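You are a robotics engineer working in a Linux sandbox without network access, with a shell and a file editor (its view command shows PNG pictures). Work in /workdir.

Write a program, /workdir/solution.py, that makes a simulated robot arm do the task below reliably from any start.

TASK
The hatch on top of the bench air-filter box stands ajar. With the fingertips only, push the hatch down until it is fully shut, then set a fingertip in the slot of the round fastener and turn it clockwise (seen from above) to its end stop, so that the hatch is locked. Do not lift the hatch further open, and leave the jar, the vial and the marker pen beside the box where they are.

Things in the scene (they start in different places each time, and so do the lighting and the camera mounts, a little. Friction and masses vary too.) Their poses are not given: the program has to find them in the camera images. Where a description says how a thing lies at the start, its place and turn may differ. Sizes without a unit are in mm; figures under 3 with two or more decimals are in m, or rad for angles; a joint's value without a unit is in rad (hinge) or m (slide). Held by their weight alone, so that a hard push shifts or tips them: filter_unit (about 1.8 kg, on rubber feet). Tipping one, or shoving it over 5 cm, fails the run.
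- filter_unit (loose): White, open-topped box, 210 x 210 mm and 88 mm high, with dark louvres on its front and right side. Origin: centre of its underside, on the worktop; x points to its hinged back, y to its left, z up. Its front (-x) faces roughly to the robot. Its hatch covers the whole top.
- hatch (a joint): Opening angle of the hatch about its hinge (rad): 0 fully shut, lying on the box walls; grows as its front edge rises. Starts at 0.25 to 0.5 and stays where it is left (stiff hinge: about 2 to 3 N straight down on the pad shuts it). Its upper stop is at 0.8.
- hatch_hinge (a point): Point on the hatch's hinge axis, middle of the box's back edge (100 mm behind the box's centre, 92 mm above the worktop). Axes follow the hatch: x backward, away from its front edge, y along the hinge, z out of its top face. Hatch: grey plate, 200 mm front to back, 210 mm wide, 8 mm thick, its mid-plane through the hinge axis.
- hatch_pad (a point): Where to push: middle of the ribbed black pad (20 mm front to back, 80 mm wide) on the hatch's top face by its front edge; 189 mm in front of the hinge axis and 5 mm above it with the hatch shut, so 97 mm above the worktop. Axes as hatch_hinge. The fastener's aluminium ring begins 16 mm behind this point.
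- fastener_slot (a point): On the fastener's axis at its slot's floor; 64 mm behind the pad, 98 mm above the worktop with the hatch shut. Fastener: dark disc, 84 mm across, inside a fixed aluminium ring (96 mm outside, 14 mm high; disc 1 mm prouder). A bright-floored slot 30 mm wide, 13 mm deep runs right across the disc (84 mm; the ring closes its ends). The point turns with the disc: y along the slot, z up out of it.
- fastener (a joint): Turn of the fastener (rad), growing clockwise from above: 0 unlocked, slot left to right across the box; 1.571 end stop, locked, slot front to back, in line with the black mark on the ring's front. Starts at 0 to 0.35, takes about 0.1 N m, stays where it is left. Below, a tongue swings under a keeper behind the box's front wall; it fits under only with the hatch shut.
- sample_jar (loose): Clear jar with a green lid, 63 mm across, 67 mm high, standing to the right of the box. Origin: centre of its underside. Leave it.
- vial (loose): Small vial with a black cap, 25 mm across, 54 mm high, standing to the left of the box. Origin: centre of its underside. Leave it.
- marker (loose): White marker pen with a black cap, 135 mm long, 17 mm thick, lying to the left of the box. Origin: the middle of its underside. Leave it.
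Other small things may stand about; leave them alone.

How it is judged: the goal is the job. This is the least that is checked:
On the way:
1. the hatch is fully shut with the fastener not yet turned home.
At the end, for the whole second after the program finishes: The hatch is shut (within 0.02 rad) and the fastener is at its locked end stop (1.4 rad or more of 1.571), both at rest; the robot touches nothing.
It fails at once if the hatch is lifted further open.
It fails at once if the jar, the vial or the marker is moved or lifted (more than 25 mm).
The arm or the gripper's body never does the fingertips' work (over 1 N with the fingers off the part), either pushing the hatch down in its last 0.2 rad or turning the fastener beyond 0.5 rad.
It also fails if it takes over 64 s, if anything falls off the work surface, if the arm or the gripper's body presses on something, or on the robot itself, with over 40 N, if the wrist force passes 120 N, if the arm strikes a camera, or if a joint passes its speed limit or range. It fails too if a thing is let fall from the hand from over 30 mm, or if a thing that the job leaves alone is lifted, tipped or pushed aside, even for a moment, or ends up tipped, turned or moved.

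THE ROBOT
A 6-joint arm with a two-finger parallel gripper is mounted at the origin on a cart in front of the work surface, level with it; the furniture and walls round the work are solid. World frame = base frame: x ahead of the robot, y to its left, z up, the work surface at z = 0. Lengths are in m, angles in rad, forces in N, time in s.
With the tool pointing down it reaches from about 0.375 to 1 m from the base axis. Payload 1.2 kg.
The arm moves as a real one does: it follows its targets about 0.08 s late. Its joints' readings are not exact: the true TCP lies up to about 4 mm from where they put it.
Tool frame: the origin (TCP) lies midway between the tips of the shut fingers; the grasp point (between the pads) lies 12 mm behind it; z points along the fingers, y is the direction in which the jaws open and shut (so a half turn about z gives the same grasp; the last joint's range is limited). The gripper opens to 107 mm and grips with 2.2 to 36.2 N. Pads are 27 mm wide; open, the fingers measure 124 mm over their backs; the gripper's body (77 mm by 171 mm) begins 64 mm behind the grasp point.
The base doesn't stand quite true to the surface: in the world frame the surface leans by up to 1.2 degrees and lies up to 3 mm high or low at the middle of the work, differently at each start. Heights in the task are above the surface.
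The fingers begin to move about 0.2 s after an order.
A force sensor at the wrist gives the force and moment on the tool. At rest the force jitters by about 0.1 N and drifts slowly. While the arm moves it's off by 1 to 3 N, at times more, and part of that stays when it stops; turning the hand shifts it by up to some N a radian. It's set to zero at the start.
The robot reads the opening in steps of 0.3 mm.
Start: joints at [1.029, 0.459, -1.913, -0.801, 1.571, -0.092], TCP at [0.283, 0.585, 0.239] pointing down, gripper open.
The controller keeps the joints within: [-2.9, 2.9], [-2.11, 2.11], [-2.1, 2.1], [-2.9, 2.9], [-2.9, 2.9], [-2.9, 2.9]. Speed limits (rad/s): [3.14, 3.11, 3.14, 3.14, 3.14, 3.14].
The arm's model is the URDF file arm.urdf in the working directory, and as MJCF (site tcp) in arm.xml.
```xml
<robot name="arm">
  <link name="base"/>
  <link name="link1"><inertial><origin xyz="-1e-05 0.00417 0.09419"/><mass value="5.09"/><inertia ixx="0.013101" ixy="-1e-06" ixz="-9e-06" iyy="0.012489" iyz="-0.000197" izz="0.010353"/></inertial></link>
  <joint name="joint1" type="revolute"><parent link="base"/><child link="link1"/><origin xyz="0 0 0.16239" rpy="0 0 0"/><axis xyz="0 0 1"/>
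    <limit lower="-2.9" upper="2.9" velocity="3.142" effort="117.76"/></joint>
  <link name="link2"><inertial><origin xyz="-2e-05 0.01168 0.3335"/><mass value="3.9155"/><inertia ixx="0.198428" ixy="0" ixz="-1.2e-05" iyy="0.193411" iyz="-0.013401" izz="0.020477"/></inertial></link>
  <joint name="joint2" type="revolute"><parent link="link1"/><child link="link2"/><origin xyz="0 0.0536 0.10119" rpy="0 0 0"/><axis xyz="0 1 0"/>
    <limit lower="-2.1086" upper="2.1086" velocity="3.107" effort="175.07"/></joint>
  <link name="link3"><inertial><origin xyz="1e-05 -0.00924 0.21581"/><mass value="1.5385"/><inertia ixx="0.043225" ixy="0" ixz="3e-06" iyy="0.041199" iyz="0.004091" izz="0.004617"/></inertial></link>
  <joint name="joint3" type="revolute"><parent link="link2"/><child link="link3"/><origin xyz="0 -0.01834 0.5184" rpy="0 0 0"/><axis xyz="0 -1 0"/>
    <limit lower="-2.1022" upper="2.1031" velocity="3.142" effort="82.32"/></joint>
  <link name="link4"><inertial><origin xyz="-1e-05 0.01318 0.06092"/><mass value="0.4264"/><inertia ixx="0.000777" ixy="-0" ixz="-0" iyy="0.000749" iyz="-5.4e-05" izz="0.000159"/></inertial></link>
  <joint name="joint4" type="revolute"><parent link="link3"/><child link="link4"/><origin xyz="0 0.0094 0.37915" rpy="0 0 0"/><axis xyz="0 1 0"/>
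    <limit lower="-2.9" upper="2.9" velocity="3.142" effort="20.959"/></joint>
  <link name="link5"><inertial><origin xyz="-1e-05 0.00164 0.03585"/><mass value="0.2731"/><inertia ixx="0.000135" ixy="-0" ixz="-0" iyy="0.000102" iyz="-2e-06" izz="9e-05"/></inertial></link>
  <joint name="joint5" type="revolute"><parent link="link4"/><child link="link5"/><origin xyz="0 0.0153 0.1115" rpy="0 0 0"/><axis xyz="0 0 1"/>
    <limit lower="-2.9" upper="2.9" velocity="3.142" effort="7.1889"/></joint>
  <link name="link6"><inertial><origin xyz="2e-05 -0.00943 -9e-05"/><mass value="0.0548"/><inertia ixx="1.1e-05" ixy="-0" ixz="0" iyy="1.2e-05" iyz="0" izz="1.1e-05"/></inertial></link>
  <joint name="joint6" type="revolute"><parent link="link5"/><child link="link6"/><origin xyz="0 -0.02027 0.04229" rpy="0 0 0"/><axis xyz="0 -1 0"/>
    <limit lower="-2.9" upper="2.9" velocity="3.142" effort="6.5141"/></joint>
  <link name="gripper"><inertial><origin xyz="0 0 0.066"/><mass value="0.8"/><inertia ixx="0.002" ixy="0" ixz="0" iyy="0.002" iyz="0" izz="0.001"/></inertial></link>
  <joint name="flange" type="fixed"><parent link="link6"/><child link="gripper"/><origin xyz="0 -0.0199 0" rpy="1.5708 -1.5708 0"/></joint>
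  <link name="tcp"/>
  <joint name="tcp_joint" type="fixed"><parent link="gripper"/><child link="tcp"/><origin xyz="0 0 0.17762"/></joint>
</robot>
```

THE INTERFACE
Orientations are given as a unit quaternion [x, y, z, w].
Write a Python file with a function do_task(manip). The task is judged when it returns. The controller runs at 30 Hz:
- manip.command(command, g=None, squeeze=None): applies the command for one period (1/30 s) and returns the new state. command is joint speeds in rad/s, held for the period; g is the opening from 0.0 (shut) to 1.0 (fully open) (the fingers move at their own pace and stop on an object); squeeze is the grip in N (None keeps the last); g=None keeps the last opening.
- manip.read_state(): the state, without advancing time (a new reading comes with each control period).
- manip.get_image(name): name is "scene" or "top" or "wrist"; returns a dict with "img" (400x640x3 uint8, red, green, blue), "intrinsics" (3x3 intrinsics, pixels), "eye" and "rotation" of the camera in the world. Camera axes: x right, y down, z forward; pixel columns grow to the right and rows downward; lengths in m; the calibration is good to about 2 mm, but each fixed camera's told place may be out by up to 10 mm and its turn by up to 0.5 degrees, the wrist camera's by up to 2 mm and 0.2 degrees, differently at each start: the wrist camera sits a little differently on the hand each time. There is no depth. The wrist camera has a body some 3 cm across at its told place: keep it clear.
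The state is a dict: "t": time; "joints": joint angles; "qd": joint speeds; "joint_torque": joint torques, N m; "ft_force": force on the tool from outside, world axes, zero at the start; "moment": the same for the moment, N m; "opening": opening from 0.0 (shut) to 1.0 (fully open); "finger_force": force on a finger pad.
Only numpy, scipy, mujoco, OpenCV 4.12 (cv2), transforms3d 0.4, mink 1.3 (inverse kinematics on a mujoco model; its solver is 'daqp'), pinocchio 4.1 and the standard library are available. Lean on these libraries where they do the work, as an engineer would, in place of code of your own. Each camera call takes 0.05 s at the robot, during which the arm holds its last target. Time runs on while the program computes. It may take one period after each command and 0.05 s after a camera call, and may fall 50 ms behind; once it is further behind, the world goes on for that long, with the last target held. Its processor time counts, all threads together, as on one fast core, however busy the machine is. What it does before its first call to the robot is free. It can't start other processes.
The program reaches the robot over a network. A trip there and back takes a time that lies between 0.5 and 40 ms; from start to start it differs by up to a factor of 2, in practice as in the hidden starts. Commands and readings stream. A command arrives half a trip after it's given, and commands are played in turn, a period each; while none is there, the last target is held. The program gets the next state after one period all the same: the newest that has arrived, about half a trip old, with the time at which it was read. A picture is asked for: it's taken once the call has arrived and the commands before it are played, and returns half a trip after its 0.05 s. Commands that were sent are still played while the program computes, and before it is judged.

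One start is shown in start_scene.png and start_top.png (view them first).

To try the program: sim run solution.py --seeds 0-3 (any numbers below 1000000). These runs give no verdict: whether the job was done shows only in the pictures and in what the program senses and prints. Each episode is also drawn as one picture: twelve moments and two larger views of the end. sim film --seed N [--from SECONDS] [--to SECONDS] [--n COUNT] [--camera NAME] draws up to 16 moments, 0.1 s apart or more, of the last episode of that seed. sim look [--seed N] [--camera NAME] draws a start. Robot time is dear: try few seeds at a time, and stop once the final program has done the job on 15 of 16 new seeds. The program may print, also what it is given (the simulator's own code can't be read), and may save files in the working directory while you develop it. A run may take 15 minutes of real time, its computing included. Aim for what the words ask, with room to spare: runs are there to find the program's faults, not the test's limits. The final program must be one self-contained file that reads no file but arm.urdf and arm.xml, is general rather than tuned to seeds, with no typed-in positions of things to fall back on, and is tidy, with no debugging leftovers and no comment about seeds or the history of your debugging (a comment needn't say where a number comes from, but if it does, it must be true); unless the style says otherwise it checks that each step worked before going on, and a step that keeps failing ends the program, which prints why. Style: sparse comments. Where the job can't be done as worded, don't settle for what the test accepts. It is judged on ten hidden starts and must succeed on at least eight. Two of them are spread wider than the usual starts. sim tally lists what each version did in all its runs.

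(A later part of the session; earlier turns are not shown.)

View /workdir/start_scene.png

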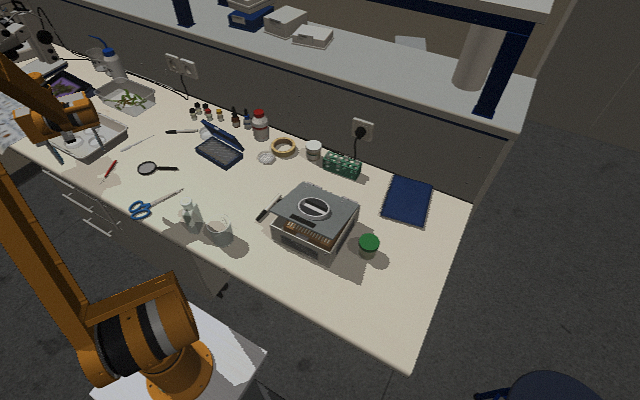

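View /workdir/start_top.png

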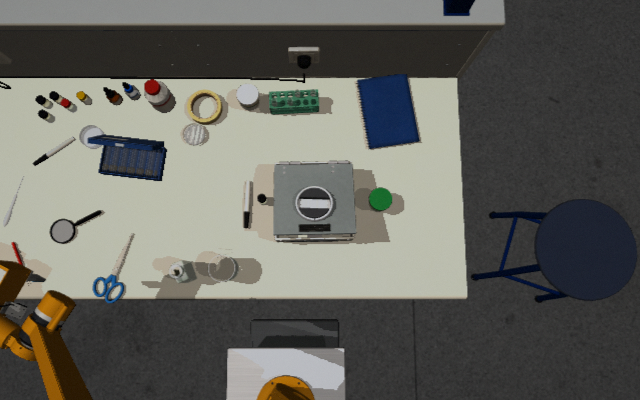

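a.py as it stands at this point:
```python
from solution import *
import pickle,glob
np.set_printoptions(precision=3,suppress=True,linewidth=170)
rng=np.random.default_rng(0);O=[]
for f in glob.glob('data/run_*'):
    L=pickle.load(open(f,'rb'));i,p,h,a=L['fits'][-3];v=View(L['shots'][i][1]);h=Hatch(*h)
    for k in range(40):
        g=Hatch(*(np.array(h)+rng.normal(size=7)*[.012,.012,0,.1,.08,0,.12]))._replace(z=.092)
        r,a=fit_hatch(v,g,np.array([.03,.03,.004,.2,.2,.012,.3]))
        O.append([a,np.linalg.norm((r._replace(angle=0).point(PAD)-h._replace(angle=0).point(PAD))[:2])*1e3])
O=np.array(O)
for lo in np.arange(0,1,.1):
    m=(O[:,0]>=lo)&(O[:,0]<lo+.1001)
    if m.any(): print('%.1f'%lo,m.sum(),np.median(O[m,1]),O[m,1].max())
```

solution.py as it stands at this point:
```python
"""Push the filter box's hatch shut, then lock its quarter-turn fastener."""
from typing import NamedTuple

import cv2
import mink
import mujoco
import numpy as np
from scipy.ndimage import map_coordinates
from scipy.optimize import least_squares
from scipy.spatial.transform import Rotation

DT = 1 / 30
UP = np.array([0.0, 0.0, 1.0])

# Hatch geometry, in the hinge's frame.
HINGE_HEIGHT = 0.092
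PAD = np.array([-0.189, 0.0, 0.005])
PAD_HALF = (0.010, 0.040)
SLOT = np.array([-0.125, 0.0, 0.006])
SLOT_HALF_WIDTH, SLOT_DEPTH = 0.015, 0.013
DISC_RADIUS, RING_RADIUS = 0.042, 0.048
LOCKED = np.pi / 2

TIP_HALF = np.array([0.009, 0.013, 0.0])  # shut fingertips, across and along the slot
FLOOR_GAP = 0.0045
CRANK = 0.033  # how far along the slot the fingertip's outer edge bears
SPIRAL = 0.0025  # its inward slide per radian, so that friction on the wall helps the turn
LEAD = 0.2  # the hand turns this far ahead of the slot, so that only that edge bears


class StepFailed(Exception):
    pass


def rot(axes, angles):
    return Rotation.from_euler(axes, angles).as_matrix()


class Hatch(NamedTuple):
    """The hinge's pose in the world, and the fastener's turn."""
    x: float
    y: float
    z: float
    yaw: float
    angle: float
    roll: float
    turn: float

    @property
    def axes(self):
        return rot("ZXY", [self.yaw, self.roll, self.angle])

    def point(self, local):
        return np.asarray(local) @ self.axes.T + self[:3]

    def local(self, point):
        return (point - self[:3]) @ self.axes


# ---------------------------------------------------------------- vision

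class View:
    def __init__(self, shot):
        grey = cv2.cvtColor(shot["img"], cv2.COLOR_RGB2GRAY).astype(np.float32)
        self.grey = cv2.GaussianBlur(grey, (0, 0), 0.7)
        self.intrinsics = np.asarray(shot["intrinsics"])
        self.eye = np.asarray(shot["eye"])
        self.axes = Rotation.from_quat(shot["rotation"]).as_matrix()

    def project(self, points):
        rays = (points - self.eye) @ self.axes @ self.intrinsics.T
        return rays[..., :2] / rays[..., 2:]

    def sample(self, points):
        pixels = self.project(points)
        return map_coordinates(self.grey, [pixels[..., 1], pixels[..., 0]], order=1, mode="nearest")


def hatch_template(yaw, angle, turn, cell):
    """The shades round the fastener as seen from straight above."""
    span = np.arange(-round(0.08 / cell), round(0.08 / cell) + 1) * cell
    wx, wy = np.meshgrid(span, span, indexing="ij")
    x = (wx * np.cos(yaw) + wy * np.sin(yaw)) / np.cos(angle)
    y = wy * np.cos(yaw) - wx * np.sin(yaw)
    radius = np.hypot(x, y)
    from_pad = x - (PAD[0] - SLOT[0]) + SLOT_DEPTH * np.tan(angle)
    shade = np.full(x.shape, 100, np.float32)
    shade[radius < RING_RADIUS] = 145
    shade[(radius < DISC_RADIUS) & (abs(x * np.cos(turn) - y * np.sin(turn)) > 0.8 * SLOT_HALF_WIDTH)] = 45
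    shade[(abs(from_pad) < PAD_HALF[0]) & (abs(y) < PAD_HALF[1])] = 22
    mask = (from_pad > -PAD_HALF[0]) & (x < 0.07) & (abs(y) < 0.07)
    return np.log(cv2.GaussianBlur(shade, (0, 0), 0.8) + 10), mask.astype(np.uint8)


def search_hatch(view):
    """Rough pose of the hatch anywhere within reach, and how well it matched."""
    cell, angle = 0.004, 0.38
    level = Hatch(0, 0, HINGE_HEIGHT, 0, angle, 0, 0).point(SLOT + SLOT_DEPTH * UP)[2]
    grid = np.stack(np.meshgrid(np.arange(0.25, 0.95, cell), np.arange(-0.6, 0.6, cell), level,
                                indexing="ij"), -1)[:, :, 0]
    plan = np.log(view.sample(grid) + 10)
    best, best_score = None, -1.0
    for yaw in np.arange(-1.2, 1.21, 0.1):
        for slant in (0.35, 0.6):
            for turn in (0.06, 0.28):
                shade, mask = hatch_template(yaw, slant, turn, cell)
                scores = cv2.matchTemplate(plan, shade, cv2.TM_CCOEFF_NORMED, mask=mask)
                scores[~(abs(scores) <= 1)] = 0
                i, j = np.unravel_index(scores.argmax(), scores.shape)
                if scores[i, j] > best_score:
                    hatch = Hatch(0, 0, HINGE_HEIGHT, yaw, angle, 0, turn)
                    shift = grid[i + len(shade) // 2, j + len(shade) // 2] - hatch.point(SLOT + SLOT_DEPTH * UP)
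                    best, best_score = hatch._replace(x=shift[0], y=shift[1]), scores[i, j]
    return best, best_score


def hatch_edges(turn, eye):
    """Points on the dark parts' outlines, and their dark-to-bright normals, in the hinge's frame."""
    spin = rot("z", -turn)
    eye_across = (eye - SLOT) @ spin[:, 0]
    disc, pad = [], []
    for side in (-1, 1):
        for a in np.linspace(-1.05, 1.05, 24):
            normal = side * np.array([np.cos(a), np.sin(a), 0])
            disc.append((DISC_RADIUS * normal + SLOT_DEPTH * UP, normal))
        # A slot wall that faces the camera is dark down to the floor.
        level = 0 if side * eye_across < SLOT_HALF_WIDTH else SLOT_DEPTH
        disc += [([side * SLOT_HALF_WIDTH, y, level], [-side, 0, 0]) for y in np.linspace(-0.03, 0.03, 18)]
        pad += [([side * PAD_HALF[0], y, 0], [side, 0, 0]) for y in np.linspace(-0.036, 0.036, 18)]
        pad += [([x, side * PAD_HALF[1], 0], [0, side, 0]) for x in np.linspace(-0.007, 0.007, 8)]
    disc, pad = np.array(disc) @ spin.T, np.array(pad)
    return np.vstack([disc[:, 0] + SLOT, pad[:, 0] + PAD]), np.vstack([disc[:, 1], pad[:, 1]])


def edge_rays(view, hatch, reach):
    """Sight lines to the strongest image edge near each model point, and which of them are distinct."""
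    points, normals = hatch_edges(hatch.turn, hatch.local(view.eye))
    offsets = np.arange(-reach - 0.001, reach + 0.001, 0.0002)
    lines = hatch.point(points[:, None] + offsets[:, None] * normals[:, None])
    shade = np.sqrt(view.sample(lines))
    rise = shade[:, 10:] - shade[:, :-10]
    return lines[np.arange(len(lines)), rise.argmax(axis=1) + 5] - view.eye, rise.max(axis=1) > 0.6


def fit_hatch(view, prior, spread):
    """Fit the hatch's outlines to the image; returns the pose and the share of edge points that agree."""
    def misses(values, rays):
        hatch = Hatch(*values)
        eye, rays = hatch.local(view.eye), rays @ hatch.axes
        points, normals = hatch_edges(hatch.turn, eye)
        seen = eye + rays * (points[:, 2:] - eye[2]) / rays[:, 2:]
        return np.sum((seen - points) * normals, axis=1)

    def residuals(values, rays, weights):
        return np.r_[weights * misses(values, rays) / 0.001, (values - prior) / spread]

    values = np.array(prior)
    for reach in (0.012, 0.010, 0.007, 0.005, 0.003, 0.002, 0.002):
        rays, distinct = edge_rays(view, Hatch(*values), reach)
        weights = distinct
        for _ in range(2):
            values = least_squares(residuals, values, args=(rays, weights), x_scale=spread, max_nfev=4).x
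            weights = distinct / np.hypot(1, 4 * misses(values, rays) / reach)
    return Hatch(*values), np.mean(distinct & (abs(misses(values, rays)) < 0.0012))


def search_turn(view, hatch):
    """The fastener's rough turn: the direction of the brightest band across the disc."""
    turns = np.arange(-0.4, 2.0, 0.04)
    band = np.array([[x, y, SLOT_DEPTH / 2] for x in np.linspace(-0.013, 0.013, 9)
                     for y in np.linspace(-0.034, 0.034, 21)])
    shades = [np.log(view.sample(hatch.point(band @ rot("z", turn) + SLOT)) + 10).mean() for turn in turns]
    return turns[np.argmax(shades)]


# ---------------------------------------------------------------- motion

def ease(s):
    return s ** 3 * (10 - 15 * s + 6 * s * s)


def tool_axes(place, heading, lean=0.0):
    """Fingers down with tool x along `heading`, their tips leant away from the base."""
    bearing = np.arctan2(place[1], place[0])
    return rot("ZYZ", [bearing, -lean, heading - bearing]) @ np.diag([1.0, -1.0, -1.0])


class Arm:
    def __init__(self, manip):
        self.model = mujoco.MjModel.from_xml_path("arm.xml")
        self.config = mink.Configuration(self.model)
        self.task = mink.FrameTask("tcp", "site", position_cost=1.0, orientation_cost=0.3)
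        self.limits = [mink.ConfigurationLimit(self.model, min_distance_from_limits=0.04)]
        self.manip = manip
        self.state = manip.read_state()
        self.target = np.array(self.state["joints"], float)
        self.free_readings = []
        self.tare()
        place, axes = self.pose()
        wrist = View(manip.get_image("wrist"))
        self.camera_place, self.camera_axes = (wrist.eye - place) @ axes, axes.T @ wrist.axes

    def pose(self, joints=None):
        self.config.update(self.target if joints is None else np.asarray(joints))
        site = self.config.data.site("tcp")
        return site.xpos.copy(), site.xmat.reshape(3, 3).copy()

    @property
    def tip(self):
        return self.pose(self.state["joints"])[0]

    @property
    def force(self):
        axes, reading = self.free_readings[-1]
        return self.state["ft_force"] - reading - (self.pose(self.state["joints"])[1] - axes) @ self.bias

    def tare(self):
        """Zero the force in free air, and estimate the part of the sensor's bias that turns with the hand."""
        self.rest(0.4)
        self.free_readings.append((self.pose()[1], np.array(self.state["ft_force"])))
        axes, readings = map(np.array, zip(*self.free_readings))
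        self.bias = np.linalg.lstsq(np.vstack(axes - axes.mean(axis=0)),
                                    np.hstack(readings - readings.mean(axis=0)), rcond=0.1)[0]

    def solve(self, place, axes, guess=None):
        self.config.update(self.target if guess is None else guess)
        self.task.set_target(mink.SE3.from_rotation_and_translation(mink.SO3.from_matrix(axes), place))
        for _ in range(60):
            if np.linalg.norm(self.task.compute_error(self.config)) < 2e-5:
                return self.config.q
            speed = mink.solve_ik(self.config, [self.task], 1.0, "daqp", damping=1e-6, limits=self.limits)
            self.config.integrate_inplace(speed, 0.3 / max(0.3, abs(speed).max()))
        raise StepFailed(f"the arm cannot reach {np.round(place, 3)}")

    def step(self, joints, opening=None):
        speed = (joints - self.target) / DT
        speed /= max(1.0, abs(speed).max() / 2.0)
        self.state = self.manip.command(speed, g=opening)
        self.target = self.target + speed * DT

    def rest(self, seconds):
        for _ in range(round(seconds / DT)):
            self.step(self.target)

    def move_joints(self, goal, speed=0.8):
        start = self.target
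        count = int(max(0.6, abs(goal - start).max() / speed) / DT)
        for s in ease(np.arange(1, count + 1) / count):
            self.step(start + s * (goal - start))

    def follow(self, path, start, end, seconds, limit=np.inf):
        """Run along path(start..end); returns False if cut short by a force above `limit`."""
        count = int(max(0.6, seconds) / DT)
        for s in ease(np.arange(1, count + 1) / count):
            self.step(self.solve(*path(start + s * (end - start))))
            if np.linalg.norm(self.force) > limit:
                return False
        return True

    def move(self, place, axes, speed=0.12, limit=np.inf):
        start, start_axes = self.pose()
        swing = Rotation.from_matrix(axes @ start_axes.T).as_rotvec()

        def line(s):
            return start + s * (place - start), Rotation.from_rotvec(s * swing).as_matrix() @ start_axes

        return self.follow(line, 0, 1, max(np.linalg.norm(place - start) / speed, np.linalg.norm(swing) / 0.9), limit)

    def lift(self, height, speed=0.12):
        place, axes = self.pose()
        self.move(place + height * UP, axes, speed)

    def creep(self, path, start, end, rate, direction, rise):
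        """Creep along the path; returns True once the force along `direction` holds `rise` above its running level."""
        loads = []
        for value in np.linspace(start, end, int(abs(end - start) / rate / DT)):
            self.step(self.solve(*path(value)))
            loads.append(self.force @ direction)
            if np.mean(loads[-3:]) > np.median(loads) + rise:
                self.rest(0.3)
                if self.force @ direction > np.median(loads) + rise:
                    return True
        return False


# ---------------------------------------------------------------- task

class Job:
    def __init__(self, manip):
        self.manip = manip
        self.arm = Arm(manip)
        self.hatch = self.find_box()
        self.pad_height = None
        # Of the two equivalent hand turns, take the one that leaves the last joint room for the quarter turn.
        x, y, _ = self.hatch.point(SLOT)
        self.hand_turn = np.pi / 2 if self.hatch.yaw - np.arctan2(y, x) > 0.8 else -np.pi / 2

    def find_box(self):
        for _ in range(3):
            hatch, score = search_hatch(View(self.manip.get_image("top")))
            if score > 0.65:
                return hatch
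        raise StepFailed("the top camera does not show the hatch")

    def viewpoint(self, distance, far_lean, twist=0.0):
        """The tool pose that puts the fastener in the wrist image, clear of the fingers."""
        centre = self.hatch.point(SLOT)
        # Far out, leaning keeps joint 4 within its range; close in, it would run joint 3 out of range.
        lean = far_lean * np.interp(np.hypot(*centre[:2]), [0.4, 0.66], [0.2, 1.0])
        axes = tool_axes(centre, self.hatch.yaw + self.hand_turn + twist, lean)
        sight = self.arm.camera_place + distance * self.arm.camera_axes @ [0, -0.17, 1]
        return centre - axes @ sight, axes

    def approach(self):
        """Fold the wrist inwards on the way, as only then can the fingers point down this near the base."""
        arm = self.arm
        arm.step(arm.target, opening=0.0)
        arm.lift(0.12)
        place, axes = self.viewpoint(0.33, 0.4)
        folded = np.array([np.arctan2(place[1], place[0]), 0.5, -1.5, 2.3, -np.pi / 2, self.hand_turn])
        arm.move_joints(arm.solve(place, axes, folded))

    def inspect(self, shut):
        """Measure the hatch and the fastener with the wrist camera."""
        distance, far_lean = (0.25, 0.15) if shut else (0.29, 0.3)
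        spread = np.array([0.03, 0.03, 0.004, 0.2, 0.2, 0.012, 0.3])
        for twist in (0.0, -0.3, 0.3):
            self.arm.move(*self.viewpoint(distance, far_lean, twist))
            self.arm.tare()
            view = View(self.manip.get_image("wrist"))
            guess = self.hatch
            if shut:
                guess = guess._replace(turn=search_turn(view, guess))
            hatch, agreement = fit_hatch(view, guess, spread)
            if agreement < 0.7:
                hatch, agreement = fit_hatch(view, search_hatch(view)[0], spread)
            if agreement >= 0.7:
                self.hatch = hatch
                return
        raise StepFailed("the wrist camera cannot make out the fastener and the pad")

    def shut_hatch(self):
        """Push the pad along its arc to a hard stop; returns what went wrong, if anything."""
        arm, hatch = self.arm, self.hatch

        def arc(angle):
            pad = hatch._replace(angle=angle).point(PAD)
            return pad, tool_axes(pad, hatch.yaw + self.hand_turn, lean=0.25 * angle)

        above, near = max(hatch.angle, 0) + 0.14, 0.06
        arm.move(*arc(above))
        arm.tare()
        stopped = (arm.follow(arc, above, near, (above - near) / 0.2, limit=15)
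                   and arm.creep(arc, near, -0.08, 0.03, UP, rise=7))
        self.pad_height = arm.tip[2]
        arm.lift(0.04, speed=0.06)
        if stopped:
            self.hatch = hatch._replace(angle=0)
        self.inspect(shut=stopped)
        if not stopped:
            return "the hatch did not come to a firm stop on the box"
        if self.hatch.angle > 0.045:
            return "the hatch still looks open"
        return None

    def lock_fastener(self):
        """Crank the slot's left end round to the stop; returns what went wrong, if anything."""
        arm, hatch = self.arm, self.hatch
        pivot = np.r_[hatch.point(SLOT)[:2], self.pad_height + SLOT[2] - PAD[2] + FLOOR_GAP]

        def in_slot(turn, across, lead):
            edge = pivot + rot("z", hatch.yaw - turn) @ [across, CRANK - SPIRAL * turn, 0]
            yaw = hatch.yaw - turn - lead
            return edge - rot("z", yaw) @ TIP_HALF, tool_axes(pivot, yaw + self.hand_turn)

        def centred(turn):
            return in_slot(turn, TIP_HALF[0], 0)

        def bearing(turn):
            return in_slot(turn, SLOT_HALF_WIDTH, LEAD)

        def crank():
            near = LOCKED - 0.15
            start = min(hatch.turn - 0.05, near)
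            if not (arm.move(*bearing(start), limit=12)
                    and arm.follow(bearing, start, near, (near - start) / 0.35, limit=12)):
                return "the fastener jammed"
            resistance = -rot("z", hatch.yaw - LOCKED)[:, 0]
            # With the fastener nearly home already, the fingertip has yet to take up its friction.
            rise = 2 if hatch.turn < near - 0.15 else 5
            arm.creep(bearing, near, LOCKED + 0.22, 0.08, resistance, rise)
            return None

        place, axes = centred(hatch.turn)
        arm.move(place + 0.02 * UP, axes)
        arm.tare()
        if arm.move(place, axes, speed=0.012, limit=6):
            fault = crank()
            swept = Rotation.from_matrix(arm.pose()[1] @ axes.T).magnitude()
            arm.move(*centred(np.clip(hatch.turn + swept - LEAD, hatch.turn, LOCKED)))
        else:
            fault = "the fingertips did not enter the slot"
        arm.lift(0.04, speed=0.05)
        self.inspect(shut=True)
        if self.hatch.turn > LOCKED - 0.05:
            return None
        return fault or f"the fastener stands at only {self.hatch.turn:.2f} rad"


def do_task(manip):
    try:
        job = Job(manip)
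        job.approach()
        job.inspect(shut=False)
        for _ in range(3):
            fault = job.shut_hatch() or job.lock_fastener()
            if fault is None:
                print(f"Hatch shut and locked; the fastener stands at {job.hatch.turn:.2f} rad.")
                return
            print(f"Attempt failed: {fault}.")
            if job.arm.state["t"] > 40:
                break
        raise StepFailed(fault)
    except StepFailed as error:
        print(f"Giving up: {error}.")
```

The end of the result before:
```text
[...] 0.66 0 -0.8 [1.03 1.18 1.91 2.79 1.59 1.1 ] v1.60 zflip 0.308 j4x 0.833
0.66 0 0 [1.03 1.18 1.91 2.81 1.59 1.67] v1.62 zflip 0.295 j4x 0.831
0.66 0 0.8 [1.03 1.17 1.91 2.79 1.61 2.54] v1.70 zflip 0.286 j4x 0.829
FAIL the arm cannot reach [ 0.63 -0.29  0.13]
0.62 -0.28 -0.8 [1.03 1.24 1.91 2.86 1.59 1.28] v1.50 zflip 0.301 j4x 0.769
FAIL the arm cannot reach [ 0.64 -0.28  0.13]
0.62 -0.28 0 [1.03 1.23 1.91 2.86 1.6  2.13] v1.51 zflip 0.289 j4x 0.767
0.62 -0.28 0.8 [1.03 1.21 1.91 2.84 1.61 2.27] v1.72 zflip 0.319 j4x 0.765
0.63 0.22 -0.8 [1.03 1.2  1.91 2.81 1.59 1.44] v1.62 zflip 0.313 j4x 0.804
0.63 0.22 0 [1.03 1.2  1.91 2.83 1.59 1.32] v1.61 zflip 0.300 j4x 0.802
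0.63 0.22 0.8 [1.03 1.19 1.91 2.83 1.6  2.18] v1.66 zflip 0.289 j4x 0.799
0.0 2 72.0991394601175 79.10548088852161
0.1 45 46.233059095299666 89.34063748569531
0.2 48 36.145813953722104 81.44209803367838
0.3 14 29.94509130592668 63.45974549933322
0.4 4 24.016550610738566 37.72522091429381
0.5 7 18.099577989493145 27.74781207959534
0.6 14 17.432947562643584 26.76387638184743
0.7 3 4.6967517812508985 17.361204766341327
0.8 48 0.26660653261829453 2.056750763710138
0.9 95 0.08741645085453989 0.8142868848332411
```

```bash
cd /workdir; python3 - <<'E'
s=open('solution.py').read()
def rep(a,b):
    global s
    assert s.count(a)==1,a
    s=s.replace(a,b)
a=s.index('def hatch_edges');b=s.index('def edge_rays')
s=s[:a]+'''def hatch_edges(turn, eye):
    """Points and dark-to-bright normals in the hinge's frame: 44 each on the disc's rim, the slot and the pad."""
    spin = rot("z", -turn)
    eye_across = (eye - SLOT) @ spin[:, 0]
    rim, slot, pad = [], [], []
    for side in (-1, 1):
        for a in np.linspace(-1.05, 1.05, 22):
            normal = side * np.array([np.cos(a), np.sin(a), 0])
            rim.append((DISC_RADIUS * normal + SLOT_DEPTH * UP, normal))
        # A slot wall that faces the camera is dark almost down to the floor.
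        level = 0.0015 if side * eye_across < SLOT_HALF_WIDTH else SLOT_DEPTH
        slot += [([side * SLOT_HALF_WIDTH, y, level], [-side, 0, 0]) for y in np.linspace(-0.03, 0.03, 22)]
        pad += [([side * PAD_HALF[0], y, 0], [side, 0, 0]) for y in np.linspace(-0.036, 0.036, 14)]
        pad += [([x, side * PAD_HALF[1], 0], [0, side, 0]) for x in np.linspace(-0.007, 0.007, 8)]
    disc, pad = np.array(rim + slot) @ spin.T, np.array(pad)
    return np.vstack([disc[:, 0] + SLOT, pad[:, 0] + PAD]), np.vstack([disc[:, 1], pad[:, 1]])


'''+s[b:]
rep("    return Hatch(*values), np.mean(distinct & (abs(misses(values, rays)) < 0.0012))","    agree = distinct & (abs(misses(values, rays)) < 0.0015)\n    return Hatch(*values), agree.reshape(3, -1).mean(axis=1).min()")
rep("Fit the hatch's outlines to the image; returns the pose and the share of edge points that agree.","Fit the outlines to the image; returns the pose and the share of points that agree on the worst outline.")
open('solution.py','w').write(s)
E
sed -i 's/range(40)/range(80)/' a.py; python3 a.py
```

```text
0.0 104 44.17426970680036 91.47587409977595
0.1 81 30.95486015074153 74.85175149858959
0.2 49 25.70405961349018 65.00560772403225
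0.3 17 17.228459135435347 41.0333363345226
0.5 2 4.057609609785088 4.151579786616612
0.6 2 1.8790941734112625 1.88517947135651
0.7 1 6.57296749751107 6.57296749751107
0.8 1 2.1246593151793562 2.1246593151793562
0.9 303 1.1821657356983677 1.4985490056436301
```

```bash
cd /workdir; sed -i 's/agreement < 0.7:/agreement < GOOD_FIT:/; s/agreement >= 0.7:/agreement >= GOOD_FIT:/; s/^UP = .*/&\nGOOD_FIT = 0.78/' solution.py
cat solution.py > dev.py; cat >> dev.py <<'E'
_i=Job.__init__;_l=Job.lock_fastener
def i2(s,m):
    _i(s,m);s.n=0
    if s.hatch.yaw>.6: s.hand_turn=np.pi/2;s.n=1
def l2(s):
    if s.n==0: s.hatch=s.hatch._replace(x=s.hatch.x+.012)
    s.n+=1;return _l(s)
Job.__init__=i2;Job.lock_fastener=l2
E
cat tail.py >> dev.py; sim run dev.py --seeds 20,26
```

```text
seed 20: ran (43.14 s, 1.69 s of it while the program computed)
  peaks (forces smoothed over 0.04 s; joint_speed as a share of its limit): {'wrist_N': 14.13, 'joint_speed': 0.51}
  printed:
    fit [ 0.6599 -0.1376  0.0976  0.0346  0.4327 -0.0005 -0.014 ] 0.86 slot [ 0.549  -0.1414  0.1554] padz 0.1813
    creep t=14.2 1 F [-0.1866  0.0159 10.9552] tip [ 0.4713 -0.1444  0.0996]
    fit [ 0.6602 -0.1384  0.1012  0.0386 -0.0254  0.0018 -0.0039] 1.0 slot [ 0.5352 -0.1432  0.104 ] padz 0.1014
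    fit [ 0.6602 -0.1389  0.1044  0.036  -0.045   0.004  -0.0107] 1.0 slot [ 0.5351 -0.1434  0.1048] padz 0.1009
    Attempt failed: the fingertips did not enter the slot.
    creep t=26.2 1 F [-0.2977  0.1332 11.0376] tip [ 0.4716 -0.1458  0.0998]
    fit [ 0.6602 -0.1386  0.1055  0.0376 -0.0531  0.0055 -0.0072] 1.0 slot [ 0.5351 -0.1433  0.1048] padz 0.1004
    creep t=38.1 1 F [3.8139 4.9104 0.0579] tip [ 0.554  -0.1457  0.1053]
    fit [ 0.6601 -0.1382  0.106   0.039  -0.0557  0.0022  1.5689] 1.0 slot [ 0.535  -0.1431  0.105 ] padz 0.1005
    Hatch shut and locked; the fastener stands at 1.57 rad.
    max|q| [1.0286 0.9648 1.9133 2.5282 1.589  2.0289]
    key 1313
seed 26: ran (30.22 s, 1.45 s of it while the program computed)
  peaks (forces smoothed over 0.04 s; joint_speed as a share of its limit): {'wrist_N': 10.61, 'joint_speed': 0.55}
  printed:
    fit [ 0.6976  0.0449  0.0912  0.7349  0.3795 -0.0082  0.3125] 1.0 slot [ 0.6129 -0.0311  0.1431] padz 0.1659
    creep t=13.7 1 F [-1.1989  0.8983 10.8973] tip [ 0.5577 -0.0819  0.0966]
    fit [ 0.6978  0.0444  0.0946  0.7255 -0.0056 -0.0102  0.3011] 1.0 slot [ 0.6043 -0.0385  0.0999] padz 0.0986
    creep t=25.1 1 F [-0.1933  6.4411  0.213 ] tip [ 0.6205 -0.0288  0.1021]
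    fit [ 0.6978  0.0444  0.0976  0.7261 -0.0263 -0.013   1.573 ] 1.0 slot [ 0.6042 -0.0387  0.1003] padz 0.0976
    Hatch shut and locked; the fastener stands at 1.57 rad.
    max|q| [1.0286 1.0523 1.9133 2.6366 1.6175 2.4973]
    key 8004
seed 20 drawn, picture: /workdir/pics/film_17_20.png
seed 26 drawn, picture: /workdir/pics/film_17_26.png
2 run
```

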